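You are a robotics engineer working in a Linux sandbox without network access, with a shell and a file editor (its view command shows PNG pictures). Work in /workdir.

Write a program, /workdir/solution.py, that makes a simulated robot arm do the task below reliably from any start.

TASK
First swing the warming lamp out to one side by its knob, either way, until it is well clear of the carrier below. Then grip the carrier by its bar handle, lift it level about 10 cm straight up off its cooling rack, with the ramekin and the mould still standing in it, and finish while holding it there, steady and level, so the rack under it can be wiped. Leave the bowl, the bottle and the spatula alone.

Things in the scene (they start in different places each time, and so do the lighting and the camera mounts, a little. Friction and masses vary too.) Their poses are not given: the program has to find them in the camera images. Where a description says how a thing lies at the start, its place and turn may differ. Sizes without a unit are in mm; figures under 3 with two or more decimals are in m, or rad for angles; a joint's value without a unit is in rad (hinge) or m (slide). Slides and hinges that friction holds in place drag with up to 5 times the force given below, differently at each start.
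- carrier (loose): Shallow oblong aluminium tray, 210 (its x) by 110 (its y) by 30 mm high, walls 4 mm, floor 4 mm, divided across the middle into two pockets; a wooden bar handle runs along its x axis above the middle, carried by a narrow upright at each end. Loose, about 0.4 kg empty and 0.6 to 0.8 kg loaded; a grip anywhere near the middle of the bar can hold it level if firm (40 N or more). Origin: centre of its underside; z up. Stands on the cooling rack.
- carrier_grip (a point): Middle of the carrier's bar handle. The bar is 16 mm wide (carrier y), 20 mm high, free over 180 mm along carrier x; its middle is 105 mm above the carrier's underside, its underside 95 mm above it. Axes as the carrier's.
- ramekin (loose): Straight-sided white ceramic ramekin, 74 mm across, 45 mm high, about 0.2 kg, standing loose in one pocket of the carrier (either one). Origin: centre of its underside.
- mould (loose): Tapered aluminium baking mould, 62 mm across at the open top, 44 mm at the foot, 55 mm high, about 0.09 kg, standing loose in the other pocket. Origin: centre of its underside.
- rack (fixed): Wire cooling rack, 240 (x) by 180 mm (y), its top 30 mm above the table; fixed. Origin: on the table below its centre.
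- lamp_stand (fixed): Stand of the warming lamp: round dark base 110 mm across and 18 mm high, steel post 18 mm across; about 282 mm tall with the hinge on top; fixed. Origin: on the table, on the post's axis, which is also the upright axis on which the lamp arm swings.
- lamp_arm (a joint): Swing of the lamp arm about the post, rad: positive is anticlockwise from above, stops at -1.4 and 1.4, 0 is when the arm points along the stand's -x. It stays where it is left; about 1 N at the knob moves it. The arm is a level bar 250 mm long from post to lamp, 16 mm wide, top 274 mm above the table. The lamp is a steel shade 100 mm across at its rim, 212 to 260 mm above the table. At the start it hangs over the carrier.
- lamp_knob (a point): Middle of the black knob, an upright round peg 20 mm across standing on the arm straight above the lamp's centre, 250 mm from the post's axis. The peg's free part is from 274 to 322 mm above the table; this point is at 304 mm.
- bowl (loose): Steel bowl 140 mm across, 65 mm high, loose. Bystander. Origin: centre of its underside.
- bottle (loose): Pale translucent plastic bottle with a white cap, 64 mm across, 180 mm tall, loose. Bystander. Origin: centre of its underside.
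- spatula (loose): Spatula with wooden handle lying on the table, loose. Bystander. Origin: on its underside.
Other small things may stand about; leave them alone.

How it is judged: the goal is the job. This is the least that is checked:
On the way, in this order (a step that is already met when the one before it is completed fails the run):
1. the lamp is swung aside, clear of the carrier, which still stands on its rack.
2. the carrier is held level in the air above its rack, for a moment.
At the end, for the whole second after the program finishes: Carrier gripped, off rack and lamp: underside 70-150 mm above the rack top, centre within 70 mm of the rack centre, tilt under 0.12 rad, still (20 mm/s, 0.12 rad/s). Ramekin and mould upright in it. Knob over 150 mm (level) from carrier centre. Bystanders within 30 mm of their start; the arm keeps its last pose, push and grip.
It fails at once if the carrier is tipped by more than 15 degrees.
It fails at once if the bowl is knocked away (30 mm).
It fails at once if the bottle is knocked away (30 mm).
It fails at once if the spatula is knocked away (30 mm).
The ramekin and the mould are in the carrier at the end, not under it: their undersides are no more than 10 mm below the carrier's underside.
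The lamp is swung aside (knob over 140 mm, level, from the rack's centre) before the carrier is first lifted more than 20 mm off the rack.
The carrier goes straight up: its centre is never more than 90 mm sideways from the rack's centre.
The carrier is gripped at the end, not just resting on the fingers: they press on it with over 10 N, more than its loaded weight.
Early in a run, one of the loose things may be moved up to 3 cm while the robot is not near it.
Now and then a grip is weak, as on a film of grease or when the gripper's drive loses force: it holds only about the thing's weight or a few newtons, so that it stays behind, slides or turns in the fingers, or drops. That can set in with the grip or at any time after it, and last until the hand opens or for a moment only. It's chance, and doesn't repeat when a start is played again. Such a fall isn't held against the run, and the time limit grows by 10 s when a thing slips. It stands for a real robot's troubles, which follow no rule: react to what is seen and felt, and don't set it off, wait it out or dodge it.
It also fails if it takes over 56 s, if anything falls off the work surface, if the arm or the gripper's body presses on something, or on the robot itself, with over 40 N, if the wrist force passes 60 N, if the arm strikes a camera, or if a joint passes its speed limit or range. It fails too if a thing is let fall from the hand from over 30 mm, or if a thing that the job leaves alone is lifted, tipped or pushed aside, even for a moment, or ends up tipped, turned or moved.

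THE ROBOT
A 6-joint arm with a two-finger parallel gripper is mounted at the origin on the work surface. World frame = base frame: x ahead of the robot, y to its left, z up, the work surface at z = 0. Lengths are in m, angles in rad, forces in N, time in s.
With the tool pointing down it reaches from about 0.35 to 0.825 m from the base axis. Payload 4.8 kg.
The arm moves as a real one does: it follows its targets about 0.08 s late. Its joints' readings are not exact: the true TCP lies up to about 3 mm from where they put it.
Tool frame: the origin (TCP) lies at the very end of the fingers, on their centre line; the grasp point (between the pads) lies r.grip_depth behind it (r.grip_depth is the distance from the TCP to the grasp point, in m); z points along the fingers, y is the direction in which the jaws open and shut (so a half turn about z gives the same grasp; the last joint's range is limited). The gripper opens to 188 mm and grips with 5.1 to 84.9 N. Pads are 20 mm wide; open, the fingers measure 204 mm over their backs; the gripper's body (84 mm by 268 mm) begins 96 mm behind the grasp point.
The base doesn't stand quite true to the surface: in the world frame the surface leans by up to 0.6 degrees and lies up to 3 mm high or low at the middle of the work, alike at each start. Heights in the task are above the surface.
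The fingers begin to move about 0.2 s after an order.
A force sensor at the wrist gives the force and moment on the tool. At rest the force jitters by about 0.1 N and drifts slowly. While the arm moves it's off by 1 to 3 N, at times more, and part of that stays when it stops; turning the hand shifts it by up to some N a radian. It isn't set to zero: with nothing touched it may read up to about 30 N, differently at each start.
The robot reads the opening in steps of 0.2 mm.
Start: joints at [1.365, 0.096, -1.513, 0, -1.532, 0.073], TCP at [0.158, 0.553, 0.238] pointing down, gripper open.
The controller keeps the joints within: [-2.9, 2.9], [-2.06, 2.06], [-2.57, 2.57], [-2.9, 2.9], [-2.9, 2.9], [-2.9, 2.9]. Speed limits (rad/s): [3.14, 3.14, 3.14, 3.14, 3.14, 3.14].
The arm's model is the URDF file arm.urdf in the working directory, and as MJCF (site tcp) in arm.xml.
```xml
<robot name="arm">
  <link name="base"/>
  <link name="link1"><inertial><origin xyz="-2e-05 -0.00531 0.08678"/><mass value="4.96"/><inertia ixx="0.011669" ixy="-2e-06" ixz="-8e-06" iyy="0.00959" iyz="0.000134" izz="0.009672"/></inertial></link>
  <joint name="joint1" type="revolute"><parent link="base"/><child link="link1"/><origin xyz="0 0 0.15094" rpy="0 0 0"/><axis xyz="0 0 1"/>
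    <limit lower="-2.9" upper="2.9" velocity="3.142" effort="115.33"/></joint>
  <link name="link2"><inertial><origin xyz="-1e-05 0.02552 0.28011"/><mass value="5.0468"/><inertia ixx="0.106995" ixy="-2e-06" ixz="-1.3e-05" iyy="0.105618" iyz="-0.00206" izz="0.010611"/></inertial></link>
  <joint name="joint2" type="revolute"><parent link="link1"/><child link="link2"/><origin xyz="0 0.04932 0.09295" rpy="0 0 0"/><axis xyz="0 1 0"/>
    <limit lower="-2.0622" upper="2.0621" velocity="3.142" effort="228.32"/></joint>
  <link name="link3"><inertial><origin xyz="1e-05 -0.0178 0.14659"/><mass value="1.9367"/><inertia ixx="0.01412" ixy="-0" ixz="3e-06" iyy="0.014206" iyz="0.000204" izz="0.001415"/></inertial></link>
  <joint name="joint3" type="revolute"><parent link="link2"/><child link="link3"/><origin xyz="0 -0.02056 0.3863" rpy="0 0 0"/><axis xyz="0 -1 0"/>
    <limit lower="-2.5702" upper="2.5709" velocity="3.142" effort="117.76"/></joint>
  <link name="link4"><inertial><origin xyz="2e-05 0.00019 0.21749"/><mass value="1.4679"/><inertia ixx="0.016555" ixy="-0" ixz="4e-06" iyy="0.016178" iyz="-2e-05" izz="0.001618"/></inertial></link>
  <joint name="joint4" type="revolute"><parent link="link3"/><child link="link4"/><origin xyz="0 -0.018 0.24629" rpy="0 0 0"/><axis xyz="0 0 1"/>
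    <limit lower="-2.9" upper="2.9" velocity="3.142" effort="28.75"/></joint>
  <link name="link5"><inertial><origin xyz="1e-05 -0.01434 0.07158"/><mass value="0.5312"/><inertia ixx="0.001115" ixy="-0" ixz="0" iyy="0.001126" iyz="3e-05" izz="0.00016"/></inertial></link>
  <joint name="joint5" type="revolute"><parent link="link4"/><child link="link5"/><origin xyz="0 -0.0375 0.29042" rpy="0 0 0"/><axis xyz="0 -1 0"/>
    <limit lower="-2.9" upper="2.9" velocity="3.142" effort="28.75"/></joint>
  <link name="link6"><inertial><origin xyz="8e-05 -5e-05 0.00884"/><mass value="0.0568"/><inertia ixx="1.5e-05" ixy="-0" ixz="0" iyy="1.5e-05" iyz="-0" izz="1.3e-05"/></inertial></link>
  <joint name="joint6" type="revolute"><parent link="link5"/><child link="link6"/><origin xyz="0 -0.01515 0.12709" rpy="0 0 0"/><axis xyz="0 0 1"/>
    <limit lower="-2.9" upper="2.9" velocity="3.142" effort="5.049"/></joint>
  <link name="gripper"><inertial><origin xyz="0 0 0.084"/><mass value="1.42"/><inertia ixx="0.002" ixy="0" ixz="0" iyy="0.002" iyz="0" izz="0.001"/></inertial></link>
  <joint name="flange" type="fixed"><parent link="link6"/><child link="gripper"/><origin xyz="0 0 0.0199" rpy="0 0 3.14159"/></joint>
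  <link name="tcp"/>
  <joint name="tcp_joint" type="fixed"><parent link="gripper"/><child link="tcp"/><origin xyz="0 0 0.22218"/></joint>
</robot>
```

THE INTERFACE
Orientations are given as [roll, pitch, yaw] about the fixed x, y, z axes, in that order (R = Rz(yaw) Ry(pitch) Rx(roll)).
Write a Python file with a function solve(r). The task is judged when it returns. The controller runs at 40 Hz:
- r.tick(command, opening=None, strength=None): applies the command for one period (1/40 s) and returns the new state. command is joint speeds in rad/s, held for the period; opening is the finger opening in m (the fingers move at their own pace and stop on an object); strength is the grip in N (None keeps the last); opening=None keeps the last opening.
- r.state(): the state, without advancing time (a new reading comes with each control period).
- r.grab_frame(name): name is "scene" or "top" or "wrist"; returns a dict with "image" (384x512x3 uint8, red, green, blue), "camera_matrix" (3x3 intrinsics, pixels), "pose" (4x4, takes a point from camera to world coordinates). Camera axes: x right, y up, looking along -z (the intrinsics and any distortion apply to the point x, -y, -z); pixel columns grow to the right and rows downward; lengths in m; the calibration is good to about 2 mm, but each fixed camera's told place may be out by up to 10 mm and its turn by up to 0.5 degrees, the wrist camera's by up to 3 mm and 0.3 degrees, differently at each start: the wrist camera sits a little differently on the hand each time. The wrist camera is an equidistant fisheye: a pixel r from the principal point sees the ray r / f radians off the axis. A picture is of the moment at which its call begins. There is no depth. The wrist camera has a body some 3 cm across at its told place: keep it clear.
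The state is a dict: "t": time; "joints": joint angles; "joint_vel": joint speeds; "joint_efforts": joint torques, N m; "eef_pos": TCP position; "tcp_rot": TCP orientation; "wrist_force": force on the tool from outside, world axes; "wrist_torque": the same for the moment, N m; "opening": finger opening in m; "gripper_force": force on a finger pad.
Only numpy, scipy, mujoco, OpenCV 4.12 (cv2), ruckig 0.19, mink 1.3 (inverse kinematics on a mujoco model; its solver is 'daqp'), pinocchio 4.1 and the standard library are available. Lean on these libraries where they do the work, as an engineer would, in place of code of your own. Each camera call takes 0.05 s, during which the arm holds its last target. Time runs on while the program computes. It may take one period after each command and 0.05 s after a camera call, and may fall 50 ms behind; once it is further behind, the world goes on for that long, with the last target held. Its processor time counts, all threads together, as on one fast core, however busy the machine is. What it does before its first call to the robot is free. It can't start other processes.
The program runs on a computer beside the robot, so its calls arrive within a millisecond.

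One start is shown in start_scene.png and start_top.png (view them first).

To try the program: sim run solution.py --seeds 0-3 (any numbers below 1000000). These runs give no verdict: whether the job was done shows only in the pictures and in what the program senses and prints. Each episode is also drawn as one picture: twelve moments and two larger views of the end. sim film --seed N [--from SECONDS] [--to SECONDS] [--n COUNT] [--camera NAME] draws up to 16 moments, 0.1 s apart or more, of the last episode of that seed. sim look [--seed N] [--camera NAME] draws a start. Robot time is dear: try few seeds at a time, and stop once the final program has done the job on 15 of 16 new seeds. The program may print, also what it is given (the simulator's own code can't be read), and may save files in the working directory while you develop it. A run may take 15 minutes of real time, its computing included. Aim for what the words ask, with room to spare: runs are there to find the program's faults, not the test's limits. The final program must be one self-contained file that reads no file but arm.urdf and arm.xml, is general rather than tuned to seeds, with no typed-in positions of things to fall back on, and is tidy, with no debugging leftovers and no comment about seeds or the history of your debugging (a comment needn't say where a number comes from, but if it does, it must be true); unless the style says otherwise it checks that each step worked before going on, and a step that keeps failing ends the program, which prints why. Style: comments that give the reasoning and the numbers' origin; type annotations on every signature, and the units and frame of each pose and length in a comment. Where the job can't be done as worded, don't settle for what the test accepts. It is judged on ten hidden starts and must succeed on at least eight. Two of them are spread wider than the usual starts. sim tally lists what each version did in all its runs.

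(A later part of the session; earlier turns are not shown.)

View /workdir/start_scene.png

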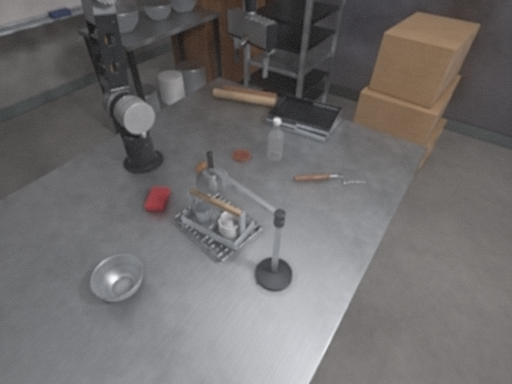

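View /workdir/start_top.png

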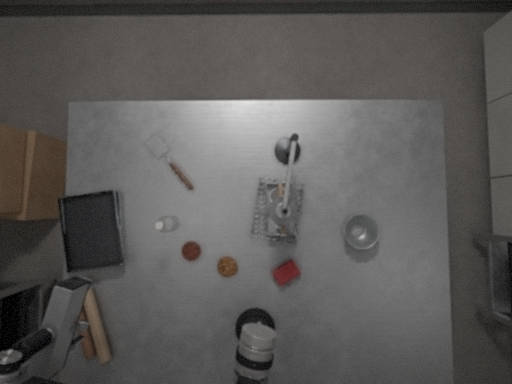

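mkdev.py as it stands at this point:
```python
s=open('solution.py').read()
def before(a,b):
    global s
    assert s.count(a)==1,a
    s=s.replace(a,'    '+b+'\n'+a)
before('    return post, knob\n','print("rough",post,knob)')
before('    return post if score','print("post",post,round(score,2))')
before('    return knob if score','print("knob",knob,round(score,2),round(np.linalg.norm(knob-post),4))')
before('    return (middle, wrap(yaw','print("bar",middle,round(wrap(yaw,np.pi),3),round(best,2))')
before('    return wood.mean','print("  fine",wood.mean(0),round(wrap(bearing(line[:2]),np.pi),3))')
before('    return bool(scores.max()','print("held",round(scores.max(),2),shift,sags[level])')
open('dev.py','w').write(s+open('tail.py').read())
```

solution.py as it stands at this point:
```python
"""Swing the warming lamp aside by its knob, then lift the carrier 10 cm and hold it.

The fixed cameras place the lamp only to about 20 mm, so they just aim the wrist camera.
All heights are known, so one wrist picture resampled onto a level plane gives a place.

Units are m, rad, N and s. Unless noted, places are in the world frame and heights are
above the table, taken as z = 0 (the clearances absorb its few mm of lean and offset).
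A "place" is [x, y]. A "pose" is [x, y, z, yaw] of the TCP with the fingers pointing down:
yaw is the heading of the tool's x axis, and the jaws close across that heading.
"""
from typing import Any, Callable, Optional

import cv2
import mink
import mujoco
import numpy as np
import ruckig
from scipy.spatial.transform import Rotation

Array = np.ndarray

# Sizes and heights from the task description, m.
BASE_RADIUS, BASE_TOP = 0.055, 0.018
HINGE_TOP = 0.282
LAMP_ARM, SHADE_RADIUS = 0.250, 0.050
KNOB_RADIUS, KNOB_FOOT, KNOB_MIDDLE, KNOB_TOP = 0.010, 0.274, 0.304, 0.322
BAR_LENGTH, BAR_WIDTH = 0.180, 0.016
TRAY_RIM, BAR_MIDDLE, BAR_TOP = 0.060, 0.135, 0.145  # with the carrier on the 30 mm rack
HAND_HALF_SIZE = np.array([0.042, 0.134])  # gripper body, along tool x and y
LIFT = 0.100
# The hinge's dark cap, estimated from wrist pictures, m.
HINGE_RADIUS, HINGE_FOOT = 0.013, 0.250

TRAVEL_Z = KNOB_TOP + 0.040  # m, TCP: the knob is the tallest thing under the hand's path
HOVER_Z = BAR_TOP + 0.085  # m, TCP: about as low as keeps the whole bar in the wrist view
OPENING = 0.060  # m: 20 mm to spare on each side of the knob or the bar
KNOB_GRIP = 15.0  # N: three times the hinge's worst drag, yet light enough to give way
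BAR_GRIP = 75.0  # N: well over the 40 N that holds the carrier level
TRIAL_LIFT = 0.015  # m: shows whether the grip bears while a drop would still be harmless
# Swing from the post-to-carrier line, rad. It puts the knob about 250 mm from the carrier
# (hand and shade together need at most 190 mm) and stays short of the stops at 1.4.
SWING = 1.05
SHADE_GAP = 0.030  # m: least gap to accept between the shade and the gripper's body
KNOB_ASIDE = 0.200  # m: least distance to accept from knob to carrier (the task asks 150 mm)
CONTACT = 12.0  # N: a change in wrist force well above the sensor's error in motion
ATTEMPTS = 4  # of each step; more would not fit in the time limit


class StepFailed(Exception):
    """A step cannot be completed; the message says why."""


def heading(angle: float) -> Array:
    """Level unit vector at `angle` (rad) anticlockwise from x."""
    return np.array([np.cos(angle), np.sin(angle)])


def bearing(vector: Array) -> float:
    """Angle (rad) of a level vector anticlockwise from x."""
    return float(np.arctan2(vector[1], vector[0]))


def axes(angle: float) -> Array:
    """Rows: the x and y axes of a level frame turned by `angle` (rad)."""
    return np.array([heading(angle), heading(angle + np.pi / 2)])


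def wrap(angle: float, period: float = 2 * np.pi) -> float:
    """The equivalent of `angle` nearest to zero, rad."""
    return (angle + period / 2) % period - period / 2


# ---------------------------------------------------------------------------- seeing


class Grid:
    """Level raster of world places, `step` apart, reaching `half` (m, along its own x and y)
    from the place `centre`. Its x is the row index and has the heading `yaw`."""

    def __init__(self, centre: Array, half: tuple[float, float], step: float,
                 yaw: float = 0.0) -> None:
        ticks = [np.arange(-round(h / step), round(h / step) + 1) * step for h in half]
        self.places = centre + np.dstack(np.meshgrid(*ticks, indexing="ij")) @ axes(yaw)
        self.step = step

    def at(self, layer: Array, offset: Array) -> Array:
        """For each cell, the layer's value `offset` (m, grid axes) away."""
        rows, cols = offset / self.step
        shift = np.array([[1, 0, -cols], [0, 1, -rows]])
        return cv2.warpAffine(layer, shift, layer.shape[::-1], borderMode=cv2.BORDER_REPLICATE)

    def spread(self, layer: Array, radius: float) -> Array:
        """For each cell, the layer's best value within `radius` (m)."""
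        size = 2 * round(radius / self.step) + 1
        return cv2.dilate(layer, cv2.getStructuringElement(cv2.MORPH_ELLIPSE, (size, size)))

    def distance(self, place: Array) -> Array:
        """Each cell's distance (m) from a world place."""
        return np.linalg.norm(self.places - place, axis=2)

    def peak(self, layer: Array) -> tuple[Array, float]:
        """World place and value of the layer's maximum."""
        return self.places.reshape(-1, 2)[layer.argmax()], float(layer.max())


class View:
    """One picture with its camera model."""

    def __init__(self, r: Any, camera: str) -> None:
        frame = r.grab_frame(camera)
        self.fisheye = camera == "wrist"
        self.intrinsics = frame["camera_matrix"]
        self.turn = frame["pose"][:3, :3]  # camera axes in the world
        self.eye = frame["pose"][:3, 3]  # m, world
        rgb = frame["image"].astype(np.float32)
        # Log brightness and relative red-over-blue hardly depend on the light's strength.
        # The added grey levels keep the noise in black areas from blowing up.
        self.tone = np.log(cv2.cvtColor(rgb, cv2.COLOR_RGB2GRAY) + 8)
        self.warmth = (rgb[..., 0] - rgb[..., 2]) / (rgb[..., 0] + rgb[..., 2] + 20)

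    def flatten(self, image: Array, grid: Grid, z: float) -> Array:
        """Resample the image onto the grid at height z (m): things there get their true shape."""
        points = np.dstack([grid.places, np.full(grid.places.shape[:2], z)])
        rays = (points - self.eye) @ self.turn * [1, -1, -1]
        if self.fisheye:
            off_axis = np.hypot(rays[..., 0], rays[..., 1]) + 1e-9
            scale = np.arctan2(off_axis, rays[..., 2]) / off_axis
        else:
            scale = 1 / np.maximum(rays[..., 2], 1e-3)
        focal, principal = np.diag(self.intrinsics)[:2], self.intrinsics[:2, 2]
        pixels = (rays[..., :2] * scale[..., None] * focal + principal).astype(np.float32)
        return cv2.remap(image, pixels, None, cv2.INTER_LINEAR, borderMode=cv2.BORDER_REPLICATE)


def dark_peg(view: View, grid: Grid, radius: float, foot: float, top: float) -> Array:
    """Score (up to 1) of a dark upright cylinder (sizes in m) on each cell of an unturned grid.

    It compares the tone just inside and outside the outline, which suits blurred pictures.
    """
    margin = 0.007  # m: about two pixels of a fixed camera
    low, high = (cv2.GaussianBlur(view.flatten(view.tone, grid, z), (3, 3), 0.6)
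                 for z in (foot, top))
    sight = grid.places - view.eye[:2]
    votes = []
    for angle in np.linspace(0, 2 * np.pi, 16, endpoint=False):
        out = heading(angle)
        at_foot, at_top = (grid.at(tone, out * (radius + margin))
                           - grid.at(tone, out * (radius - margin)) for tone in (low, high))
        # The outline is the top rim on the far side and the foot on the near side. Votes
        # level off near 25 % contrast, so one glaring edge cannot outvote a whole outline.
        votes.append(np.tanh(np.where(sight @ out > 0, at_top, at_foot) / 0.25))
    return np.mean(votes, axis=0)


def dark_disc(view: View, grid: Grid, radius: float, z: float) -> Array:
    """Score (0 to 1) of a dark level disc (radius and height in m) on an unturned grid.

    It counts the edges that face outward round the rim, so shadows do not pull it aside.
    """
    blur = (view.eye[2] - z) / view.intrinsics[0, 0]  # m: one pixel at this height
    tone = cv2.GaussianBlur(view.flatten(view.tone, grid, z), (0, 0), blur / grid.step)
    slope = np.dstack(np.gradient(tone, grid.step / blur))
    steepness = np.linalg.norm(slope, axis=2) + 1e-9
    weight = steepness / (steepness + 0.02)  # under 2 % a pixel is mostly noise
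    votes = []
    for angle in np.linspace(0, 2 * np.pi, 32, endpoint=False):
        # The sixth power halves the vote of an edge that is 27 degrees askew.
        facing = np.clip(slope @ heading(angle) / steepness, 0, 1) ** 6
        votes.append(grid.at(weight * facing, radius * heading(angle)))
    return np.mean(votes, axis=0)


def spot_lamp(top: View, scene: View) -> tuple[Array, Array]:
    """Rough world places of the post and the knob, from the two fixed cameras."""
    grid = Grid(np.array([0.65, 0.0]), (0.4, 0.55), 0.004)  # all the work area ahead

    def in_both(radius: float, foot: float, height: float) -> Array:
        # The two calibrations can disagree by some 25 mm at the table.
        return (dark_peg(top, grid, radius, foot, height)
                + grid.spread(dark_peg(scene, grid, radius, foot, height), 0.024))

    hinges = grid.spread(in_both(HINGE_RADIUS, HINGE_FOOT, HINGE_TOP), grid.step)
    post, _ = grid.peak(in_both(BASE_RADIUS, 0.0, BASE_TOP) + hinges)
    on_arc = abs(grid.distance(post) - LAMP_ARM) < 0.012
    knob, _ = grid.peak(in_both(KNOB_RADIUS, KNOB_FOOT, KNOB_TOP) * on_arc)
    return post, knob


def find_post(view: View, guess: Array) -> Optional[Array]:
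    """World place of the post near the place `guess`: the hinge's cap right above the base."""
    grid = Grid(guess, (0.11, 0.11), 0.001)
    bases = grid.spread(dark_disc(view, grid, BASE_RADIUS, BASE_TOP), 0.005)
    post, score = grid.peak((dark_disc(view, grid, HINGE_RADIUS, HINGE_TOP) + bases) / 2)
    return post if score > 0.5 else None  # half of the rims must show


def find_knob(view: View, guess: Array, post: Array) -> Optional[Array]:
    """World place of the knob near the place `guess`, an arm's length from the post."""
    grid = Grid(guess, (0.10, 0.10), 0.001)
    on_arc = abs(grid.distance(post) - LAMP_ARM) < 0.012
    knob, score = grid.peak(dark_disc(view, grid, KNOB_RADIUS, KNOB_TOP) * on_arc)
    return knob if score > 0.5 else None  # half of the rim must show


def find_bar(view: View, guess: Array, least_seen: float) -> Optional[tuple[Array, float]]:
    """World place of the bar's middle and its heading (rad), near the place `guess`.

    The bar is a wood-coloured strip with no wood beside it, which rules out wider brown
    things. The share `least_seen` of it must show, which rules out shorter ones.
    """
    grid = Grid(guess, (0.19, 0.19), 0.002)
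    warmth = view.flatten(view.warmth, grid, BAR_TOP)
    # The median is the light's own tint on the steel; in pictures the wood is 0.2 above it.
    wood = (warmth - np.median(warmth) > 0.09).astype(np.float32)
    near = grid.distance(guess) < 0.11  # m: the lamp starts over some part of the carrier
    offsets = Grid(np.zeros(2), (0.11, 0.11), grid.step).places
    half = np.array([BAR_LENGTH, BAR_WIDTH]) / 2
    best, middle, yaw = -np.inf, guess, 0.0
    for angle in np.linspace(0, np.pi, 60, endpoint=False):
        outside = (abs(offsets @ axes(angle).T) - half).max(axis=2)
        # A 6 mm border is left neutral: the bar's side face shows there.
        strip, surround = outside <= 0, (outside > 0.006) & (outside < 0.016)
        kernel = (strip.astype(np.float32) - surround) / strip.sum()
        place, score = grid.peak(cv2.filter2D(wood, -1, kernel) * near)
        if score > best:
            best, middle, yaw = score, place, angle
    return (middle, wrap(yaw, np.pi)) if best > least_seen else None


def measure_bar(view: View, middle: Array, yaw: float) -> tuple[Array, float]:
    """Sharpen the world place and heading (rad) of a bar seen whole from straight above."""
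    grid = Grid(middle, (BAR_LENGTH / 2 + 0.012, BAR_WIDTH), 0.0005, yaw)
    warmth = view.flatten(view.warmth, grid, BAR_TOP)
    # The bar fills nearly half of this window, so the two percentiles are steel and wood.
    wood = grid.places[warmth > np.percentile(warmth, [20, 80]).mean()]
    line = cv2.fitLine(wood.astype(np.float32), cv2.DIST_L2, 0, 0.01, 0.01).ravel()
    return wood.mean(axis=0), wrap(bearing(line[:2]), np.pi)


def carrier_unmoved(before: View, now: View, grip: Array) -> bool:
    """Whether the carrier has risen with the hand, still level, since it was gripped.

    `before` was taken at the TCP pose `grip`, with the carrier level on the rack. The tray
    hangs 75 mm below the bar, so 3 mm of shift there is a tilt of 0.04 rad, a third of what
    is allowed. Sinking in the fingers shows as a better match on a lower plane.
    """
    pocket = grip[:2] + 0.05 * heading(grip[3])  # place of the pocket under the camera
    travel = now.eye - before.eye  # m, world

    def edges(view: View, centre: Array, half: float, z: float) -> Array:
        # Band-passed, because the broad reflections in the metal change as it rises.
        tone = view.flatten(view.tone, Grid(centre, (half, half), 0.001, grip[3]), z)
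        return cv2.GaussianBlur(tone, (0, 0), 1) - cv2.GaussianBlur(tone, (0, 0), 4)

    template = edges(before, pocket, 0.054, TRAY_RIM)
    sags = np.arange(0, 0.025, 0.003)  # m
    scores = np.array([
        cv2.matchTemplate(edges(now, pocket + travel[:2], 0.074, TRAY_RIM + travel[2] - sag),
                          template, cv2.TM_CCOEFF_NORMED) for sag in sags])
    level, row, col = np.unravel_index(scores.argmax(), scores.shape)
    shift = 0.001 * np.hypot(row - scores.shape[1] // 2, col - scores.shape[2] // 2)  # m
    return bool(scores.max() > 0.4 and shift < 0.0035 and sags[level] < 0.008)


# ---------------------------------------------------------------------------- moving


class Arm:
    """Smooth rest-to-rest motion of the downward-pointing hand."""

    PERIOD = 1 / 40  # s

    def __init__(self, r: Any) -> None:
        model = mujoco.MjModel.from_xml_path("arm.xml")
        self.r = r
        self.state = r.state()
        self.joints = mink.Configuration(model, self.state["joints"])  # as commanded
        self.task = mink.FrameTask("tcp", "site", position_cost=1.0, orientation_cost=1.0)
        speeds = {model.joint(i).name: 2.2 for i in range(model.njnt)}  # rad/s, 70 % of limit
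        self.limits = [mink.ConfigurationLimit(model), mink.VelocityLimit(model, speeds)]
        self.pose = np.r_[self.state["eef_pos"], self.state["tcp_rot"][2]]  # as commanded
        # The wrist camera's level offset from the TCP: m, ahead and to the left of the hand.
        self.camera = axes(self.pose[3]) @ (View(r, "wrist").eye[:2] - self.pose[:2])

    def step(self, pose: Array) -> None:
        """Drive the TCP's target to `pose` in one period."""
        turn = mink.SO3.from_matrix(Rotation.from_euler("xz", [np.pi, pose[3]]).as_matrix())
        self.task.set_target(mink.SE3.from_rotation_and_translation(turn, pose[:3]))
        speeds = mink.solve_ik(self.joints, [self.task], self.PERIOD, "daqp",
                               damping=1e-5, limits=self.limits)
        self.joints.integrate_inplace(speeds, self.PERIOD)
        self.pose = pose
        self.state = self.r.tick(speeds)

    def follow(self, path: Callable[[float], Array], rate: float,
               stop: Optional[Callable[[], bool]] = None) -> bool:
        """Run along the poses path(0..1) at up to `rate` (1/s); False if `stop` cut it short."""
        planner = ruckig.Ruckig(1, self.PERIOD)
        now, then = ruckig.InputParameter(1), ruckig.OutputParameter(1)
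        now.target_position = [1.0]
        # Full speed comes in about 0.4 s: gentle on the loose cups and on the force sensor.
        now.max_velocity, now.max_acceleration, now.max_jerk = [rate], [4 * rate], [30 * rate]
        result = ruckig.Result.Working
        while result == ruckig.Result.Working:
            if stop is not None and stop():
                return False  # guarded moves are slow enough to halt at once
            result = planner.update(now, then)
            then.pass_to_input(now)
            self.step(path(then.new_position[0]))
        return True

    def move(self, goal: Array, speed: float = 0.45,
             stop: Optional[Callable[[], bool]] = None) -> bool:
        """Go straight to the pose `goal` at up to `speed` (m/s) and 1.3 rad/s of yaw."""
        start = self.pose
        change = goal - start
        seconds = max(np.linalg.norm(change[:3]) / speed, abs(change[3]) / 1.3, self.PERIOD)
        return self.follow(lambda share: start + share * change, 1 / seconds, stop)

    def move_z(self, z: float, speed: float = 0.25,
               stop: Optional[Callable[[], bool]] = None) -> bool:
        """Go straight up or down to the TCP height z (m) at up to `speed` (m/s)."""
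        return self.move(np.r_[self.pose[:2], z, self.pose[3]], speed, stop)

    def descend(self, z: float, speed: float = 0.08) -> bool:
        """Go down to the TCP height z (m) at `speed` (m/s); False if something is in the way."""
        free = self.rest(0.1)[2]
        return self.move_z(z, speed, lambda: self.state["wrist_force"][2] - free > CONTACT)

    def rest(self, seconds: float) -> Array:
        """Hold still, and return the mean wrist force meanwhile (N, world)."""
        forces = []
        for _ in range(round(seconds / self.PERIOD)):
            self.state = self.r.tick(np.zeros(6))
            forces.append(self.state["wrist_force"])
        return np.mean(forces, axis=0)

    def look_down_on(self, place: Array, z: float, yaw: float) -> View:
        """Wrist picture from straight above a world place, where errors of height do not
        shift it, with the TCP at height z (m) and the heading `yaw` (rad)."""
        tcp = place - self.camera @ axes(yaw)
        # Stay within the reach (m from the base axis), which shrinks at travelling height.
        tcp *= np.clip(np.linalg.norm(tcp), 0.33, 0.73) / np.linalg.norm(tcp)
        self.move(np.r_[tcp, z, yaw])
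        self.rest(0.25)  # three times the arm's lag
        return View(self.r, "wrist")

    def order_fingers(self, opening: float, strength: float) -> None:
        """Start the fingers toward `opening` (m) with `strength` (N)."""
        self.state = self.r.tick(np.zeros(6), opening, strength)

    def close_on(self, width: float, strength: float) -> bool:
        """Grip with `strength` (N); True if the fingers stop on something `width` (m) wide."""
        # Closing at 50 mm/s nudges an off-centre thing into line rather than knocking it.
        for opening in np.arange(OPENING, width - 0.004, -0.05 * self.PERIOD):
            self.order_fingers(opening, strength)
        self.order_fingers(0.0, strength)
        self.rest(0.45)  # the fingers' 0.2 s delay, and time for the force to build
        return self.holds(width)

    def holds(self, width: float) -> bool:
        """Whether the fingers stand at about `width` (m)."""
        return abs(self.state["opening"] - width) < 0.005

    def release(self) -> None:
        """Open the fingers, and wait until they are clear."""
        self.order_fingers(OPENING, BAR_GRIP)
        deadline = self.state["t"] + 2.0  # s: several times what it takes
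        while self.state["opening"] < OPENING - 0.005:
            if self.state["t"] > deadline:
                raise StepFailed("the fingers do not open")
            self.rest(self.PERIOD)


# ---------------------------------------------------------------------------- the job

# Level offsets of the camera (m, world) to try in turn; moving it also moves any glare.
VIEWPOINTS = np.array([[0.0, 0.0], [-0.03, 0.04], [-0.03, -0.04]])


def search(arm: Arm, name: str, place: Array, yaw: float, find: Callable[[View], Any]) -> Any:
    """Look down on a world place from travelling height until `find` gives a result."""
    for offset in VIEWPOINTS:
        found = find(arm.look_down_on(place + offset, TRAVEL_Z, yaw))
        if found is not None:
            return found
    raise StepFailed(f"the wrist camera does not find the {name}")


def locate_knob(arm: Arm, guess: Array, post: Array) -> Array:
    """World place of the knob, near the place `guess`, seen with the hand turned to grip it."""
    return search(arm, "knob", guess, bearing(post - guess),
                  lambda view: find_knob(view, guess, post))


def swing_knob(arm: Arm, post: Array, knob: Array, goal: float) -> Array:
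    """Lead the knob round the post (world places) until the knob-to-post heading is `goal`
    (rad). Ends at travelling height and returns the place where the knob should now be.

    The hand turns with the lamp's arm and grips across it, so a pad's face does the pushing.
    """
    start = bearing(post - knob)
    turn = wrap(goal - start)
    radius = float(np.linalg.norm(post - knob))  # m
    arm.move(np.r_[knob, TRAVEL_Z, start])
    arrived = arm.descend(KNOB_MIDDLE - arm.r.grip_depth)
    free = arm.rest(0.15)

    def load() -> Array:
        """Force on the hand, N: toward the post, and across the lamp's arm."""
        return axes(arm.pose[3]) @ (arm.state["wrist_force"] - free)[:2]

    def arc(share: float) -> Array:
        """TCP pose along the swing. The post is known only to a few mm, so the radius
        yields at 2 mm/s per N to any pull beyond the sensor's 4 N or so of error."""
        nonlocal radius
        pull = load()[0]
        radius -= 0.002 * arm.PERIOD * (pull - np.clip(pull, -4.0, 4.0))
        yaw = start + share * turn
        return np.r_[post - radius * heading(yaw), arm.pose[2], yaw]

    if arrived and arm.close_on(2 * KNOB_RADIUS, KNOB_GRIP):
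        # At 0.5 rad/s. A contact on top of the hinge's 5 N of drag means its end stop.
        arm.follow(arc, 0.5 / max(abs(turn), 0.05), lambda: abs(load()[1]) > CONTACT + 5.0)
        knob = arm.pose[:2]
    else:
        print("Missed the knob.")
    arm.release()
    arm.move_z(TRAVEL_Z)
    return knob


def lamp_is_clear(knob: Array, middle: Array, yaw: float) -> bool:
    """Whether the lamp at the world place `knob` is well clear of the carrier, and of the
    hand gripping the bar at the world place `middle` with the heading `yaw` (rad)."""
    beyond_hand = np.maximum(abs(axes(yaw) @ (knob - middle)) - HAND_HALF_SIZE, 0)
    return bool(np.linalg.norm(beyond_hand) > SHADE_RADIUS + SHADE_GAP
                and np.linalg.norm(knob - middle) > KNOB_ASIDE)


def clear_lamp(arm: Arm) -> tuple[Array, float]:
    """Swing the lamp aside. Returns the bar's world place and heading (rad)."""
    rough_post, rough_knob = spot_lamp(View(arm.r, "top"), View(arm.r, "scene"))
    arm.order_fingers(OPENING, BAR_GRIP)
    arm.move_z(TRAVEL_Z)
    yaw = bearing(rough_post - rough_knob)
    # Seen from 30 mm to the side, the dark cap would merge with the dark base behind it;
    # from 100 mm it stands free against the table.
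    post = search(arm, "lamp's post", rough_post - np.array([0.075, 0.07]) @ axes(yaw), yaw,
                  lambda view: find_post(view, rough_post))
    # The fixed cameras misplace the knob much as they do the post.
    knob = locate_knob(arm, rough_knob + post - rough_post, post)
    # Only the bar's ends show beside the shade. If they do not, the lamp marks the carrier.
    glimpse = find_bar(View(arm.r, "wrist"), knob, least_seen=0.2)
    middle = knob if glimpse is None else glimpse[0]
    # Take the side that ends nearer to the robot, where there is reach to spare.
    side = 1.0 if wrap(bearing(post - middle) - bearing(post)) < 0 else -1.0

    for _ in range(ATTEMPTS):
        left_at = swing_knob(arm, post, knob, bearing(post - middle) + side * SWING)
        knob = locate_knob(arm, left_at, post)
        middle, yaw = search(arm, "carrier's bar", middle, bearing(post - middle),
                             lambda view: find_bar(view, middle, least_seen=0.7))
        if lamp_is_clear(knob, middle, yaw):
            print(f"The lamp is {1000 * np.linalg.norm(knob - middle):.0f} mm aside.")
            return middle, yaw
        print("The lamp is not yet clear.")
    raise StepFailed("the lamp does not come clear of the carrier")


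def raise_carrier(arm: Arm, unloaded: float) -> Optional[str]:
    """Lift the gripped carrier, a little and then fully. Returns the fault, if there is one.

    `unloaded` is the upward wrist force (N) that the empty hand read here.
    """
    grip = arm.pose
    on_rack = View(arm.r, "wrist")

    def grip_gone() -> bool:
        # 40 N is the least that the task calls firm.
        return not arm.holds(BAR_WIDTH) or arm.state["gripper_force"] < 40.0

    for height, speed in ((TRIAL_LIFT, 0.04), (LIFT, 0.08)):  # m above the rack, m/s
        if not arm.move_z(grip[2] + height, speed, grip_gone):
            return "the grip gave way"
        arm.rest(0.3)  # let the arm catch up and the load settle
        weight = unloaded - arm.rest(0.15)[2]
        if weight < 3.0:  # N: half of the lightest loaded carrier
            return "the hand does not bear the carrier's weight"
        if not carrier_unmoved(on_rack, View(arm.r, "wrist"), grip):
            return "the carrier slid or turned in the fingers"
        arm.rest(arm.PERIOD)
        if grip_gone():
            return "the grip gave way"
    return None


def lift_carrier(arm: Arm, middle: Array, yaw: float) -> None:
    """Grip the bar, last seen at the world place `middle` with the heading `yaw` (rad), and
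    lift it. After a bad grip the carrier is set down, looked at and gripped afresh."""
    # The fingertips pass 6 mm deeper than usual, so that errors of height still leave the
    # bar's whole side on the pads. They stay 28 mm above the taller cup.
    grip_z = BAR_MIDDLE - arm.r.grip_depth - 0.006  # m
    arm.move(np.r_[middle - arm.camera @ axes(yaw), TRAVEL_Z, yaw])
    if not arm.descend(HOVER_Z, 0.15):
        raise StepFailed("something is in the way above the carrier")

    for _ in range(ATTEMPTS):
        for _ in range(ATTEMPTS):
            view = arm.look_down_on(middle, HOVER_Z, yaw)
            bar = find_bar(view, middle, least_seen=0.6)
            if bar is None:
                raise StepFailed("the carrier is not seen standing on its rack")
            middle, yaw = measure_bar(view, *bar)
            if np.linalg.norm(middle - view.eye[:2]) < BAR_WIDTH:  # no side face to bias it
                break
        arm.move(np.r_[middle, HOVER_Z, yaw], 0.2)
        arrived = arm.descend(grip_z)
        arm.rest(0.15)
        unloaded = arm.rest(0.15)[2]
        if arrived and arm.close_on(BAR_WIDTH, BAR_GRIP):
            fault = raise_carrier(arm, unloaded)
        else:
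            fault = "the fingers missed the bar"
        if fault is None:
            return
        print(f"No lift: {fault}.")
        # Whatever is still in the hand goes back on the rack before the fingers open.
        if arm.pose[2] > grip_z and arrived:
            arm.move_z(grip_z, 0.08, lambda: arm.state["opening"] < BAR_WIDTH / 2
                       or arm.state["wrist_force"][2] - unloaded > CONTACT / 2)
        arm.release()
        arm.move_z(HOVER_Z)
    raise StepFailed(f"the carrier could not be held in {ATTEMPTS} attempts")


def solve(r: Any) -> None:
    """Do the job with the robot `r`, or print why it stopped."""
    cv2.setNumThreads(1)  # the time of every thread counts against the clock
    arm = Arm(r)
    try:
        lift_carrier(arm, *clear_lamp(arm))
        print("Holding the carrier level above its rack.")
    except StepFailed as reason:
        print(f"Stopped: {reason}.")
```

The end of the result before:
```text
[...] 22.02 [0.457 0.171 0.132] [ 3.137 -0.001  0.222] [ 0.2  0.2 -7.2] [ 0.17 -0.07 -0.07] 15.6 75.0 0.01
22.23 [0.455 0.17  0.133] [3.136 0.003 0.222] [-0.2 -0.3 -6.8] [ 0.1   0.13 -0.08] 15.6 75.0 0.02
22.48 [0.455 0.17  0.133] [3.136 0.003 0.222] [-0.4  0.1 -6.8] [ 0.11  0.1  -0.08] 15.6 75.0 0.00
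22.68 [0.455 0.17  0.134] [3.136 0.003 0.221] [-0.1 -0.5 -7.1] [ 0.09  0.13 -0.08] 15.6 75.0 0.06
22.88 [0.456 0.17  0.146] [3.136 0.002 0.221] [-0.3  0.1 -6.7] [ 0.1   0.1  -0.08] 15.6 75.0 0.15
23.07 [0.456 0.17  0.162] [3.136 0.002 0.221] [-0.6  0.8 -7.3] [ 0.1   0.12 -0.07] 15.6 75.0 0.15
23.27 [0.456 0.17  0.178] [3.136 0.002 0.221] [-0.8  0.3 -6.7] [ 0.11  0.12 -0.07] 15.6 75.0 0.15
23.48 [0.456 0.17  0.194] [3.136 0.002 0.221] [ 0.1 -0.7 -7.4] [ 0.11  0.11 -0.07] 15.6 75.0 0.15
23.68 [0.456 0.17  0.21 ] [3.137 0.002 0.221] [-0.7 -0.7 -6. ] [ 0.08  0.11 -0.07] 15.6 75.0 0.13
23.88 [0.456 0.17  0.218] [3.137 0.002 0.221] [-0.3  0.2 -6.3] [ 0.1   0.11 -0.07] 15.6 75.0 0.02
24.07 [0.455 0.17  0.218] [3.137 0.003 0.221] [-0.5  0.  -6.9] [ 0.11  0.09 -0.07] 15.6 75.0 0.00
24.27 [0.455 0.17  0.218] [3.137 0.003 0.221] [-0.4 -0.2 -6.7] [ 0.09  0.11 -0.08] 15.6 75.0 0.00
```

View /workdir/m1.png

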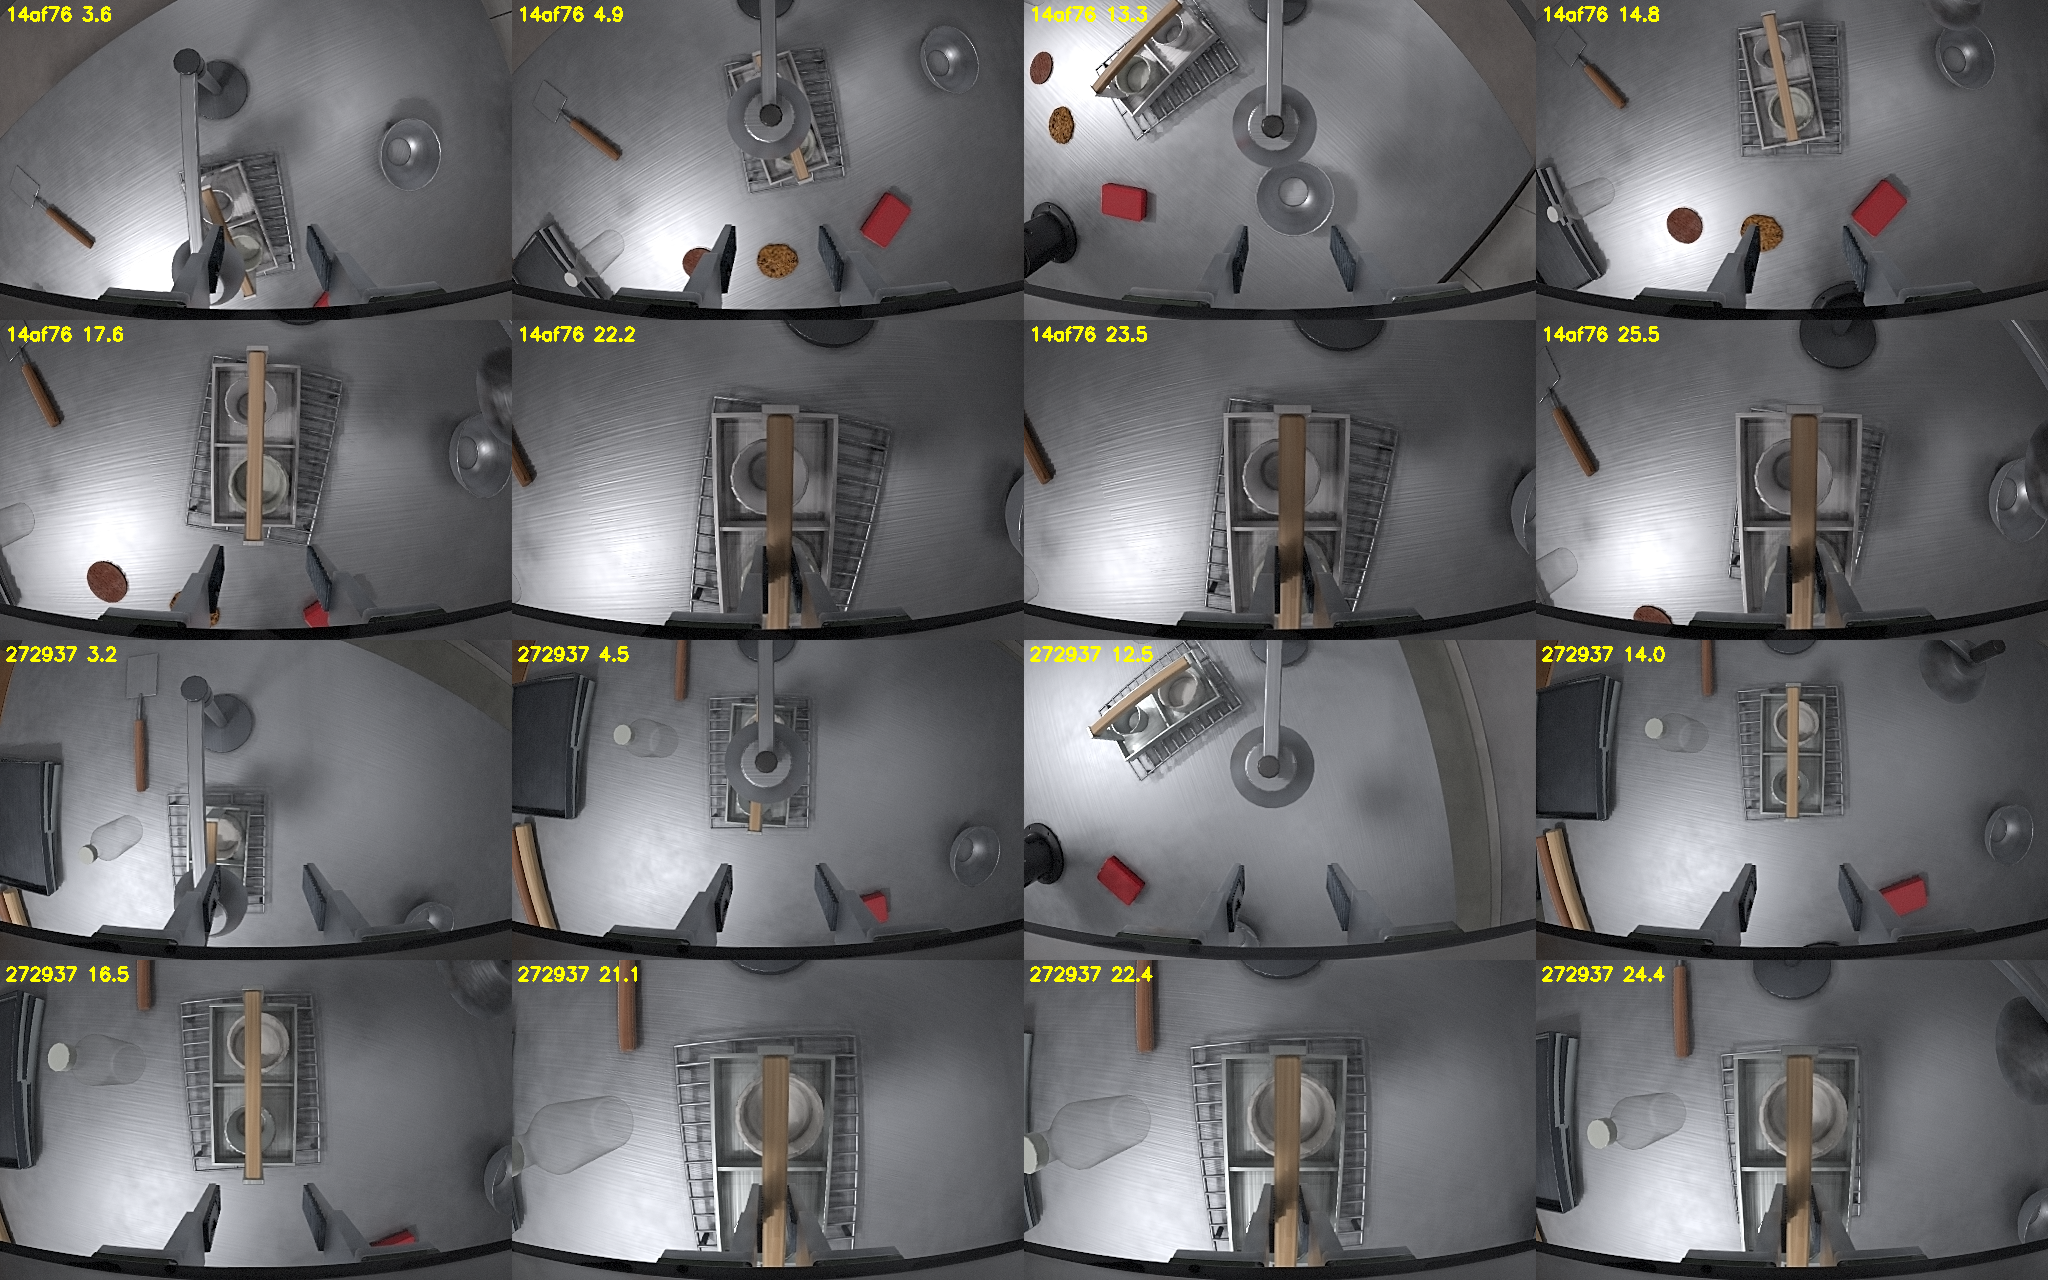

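```bash
cd /workdir; cat > ed.py <<'E'
s=open('solution.py').read()
def rep(a,b):
    global s
    assert s.count(a)==1,a
    s=s.replace(a,b)
rep('''    # Only the bar's ends show beside the shade. If they do not, the lamp marks the carrier.
    glimpse = find_bar(View(arm.r, "wrist"), knob, least_seen=0.2)
    middle = knob if glimpse is None else glimpse[0]
''','''    middle = knob  # the shade hides the bar for now, but it hangs over the carrier
''')
rep('guess: Array, least_seen: float) ->','guess: Array) ->')
rep('The share `least_seen` of it must show','Two thirds of it must show')
rep('best > least_seen','best > 2 / 3')
rep(', least_seen=0.7','');rep(', least_seen=0.6','')
rep('SWING = 1.05','SWING = 1.1');rep('about 250 mm from the carrier','about 260 mm from the carrier')
rep('''    # Seen from 30 mm to the side, the dark cap would merge with the dark base behind it;
    # from 100 mm it stands free against the table.
''','''    # From straight above, the dark cap would merge with the dark base; from about 100 mm
    # away, beside the lamp's arm, it stands free against the table.
''')
rep('and 1.3 rad/s','and 1.1 rad/s');rep('/ 1.3,','/ 1.1,')
rep('''opening: float, strength: float) -> None:
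        """Start the fingers toward `opening` (m) with `strength` (N)."""''','''opening: float, strength: Optional[float] = None) -> None:
        """Start the fingers toward `opening` (m) with `strength` (N; None keeps the last)."""''')
rep('self.order_fingers(OPENING, BAR_GRIP)','self.order_fingers(OPENING)')
rep('arm.order_fingers(OPENING, BAR_GRIP)','arm.order_fingers(OPENING, KNOB_GRIP)')
a=s.index('    radius = float(np.linalg.norm(post - knob))');b=s.index('    if arrived and arm.close_on(2 *')
s=s[:a]+'''    radius, z = float(np.linalg.norm(post - knob)), KNOB_MIDDLE - arm.r.grip_depth  # m
    arm.move(np.r_[knob, TRAVEL_Z, start])
    arrived = arm.descend(z)
    free = arm.rest(0.15)

    def load() -> Array:
        """Force on the hand, N: toward the post, across the lamp's arm, and up."""
        force = arm.state["wrist_force"] - free
        return np.r_[axes(arm.pose[3]) @ force[:2], force[2]]

    def arc(share: float) -> Array:
        """TCP pose along the swing. The hinge is known only to a few mm, so radius and
        height yield at 2 mm/s per N to any force beyond the sensor's 3 N of error."""
        nonlocal radius, z
        give = 0.002 * arm.PERIOD * (load() - np.clip(load(), -3.0, 3.0))  # m
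        radius, z = radius - give[0], z + give[2]
        yaw = start + share * turn
        return np.r_[post - radius * heading(yaw), z, yaw]

'''+s[b:]
rep('np.arange(0, 0.025, 0.003)','np.arange(0, 0.013, 0.002)')
rep('''    return bool(scores.max() > 0.4 and shift < 0.0035 and sags[level] < 0.008)''','''    # A firm grip matches at over 0.9 with no sag; the limits leave room for changing glare.
    return bool(scores.max() > 0.6 and shift < 0.0035 and sags[level] < 0.003)''')
rep('''    for height, speed in ((TRIAL_LIFT, 0.04), (LIFT, 0.08)):  # m above the rack, m/s
''','''    # Heights above the rack (m) and speeds (m/s). The top is checked twice, to catch a creep.
    for height, speed in ((TRIAL_LIFT, 0.03), (LIFT, 0.08), (LIFT, 0.08)):
''')
open('solution.py','w').write(s)
E
python ed.py; python mkdev.py; sim run dev.py --seeds 3-10 | grep -v drawn
```

```text
seed 3: ran (27.47 s, 0.54 s of it while the program computed)
  peaks (forces smoothed over 0.04 s; joint_speed as a share of its limit): {'wrist_N': 7.07, 'joint_speed': 0.55}
  printed:
    rough [0.746 0.048] [0.49  0.036]
    post [0.736 0.052] 0.73
    knob [0.488 0.042] 0.77 0.2482
    knob [ 0.6281 -0.1713] 0.79 0.248
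    bar [0.476 0.03 ] -0.157 0.97
    The lamp is 252 mm aside.
    bar [0.476 0.03 ] -0.157 0.96
      fine [0.4762 0.0294] -0.182
    held 0.97 0.0 0.0
    held 0.96 0.0 0.0
    held 0.96 0.0 0.0
    Holding the carrier level above its rack.
    key 85097e
seed 4: ran (27.66 s, 0.56 s of it while the program computed)
  peaks (forces smoothed over 0.04 s; joint_speed as a share of its limit): {'wrist_N': 7.4, 'joint_speed': 0.56}
  printed:
    rough [ 0.734 -0.032] [0.482 0.004]
    post [ 0.734 -0.029] 0.73
    knob [0.489 0.002] 0.79 0.247
    knob [ 0.5916 -0.2313] 0.82 0.2474
    bar [0.487 0.044] -0.471 1.0
    The lamp is 294 mm aside.
    bar [0.487 0.044] -0.471 0.99
      fine [0.4879 0.0441] -0.467
    held 0.97 0.0 0.0
    held 0.95 0.0 0.0
    held 0.95 0.0 0.0
    Holding the carrier level above its rack.
    key d87123
seed 5: ran (27.47 s, 0.55 s of it while the program computed)
  peaks (forces smoothed over 0.04 s; joint_speed as a share of its limit): {'wrist_N': 7.33, 'joint_speed': 0.58}
  printed:
    rough [ 0.734 -0.008] [0.482 0.036]
    post [ 0.73  -0.009] 0.71
    knob [0.485 0.033] 0.81 0.2486
    knob [ 0.5798 -0.2038] 0.77 0.2459
    bar [0.473 0.015] -0.419 0.97
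    The lamp is 243 mm aside.
    bar [0.471 0.015] -0.419 0.94
      fine [0.4718 0.0142] -0.441
    held 0.98 0.0 0.0
    held 0.96 0.0 0.0
    held 0.96 0.0 0.0
    Holding the carrier level above its rack.
    key 640ad3
seed 6: ran (27.16 s, 0.53 s of it while the program computed)
  peaks (forces smoothed over 0.04 s; joint_speed as a share of its limit): {'wrist_N': 7.93, 'joint_speed': 0.59}
  printed:
    rough [0.722 0.056] [0.47  0.088]
    post [0.719 0.056] 0.76
    knob [0.473 0.087] 0.84 0.2479
    knob [ 0.5758 -0.1471] 0.85 0.2485
    bar [0.487 0.063] -0.209 0.98
    The lamp is 228 mm aside.
    bar [0.487 0.063] -0.209 0.96
      fine [0.4854 0.063 ] -0.183
    held 0.86 0.003 0.0
    held 0.85 0.003 0.0
    held 0.85 0.003 0.0
    Holding the carrier level above its rack.
    key 273abf
seed 7: ran (27.6 s, 0.53 s of it while the program computed)
  peaks (forces smoothed over 0.04 s; joint_speed as a share of its limit): {'wrist_N': 7.41, 'joint_speed': 0.59}
  printed:
    rough [ 0.75  -0.044] [0.502 0.028]
    post [ 0.74  -0.041] 0.74
    knob [0.503 0.031] 0.7 0.2477
    knob [ 0.5627 -0.2162] 0.78 0.2493
    bar [0.485 0.007] 0.052 0.99
    The lamp is 236 mm aside.
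    bar [0.485 0.009] 0.052 0.96
      fine [0.4849 0.0085] 0.072
    held 0.96 0.0 0.0
    held 0.95 0.0 0.0
    held 0.95 0.0 0.0
    Holding the carrier level above its rack.
    key 1cd400
seed 8: ran (27.25 s, 0.53 s of it while the program computed)
  peaks (forces smoothed over 0.04 s; joint_speed as a share of its limit): {'wrist_N': 6.96, 'joint_speed': 0.54}
  printed:
    rough [0.75  0.092] [0.498 0.044]
    post [0.74  0.092] 0.8
    knob [0.495 0.047] 0.8 0.2491
    knob [0.5873 0.2893] 0.77 0.2495
    bar [0.499 0.041] 0.105 0.99
    The lamp is 263 mm aside.
    bar [0.501 0.043] 0.105 0.97
      fine [0.4987 0.0423] 0.092
    held 0.97 0.0 0.0
    held 0.95 0.0 0.0
    held 0.95 0.0 0.0
    Holding the carrier level above its rack.
    key 7de484
seed 9: ran (27.74 s, 0.52 s of it while the program computed)
  peaks (forces smoothed over 0.04 s; joint_speed as a share of its limit): {'wrist_N': 6.66, 'joint_speed': 0.58}
  printed:
    rough [ 0.754 -0.036] [ 0.502 -0.076]
    post [ 0.736 -0.038] 0.76
    knob [ 0.491 -0.081] 0.73 0.2487
    knob [0.5841 0.1592] 0.72 0.2489
    bar [ 0.487 -0.059] 0.471 0.99
    The lamp is 239 mm aside.
    bar [ 0.485 -0.059] 0.471 1.0
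      fine [ 0.4855 -0.0584] 0.466
    held 0.97 0.0 0.0
    held 0.96 0.0 0.0
    held 0.96 0.0 0.0
    Holding the carrier level above its rack.
    key df7333
seed 10: ran (27.69 s, 0.52 s of it while the program computed)
  peaks (forces smoothed over 0.04 s; joint_speed as a share of its limit): {'wrist_N': 7.78, 'joint_speed': 0.55}
  printed:
    rough [ 0.722 -0.14 ] [ 0.474 -0.088]
    post [ 0.716 -0.134] 0.67
    knob [ 0.473 -0.085] 0.81 0.2479
    knob [ 0.5542 -0.3261] 0.78 0.2512
    bar [ 0.467 -0.077] 0.052 0.99
    The lamp is 264 mm aside.
    bar [ 0.467 -0.077] 0.052 0.98
      fine [ 0.466  -0.0764] 0.038
    held 0.97 0.0 0.0
    held 0.97 0.0 0.0
    held 0.97 0.0 0.0
    Holding the carrier level above its rack.
    key 928304
8 run
```

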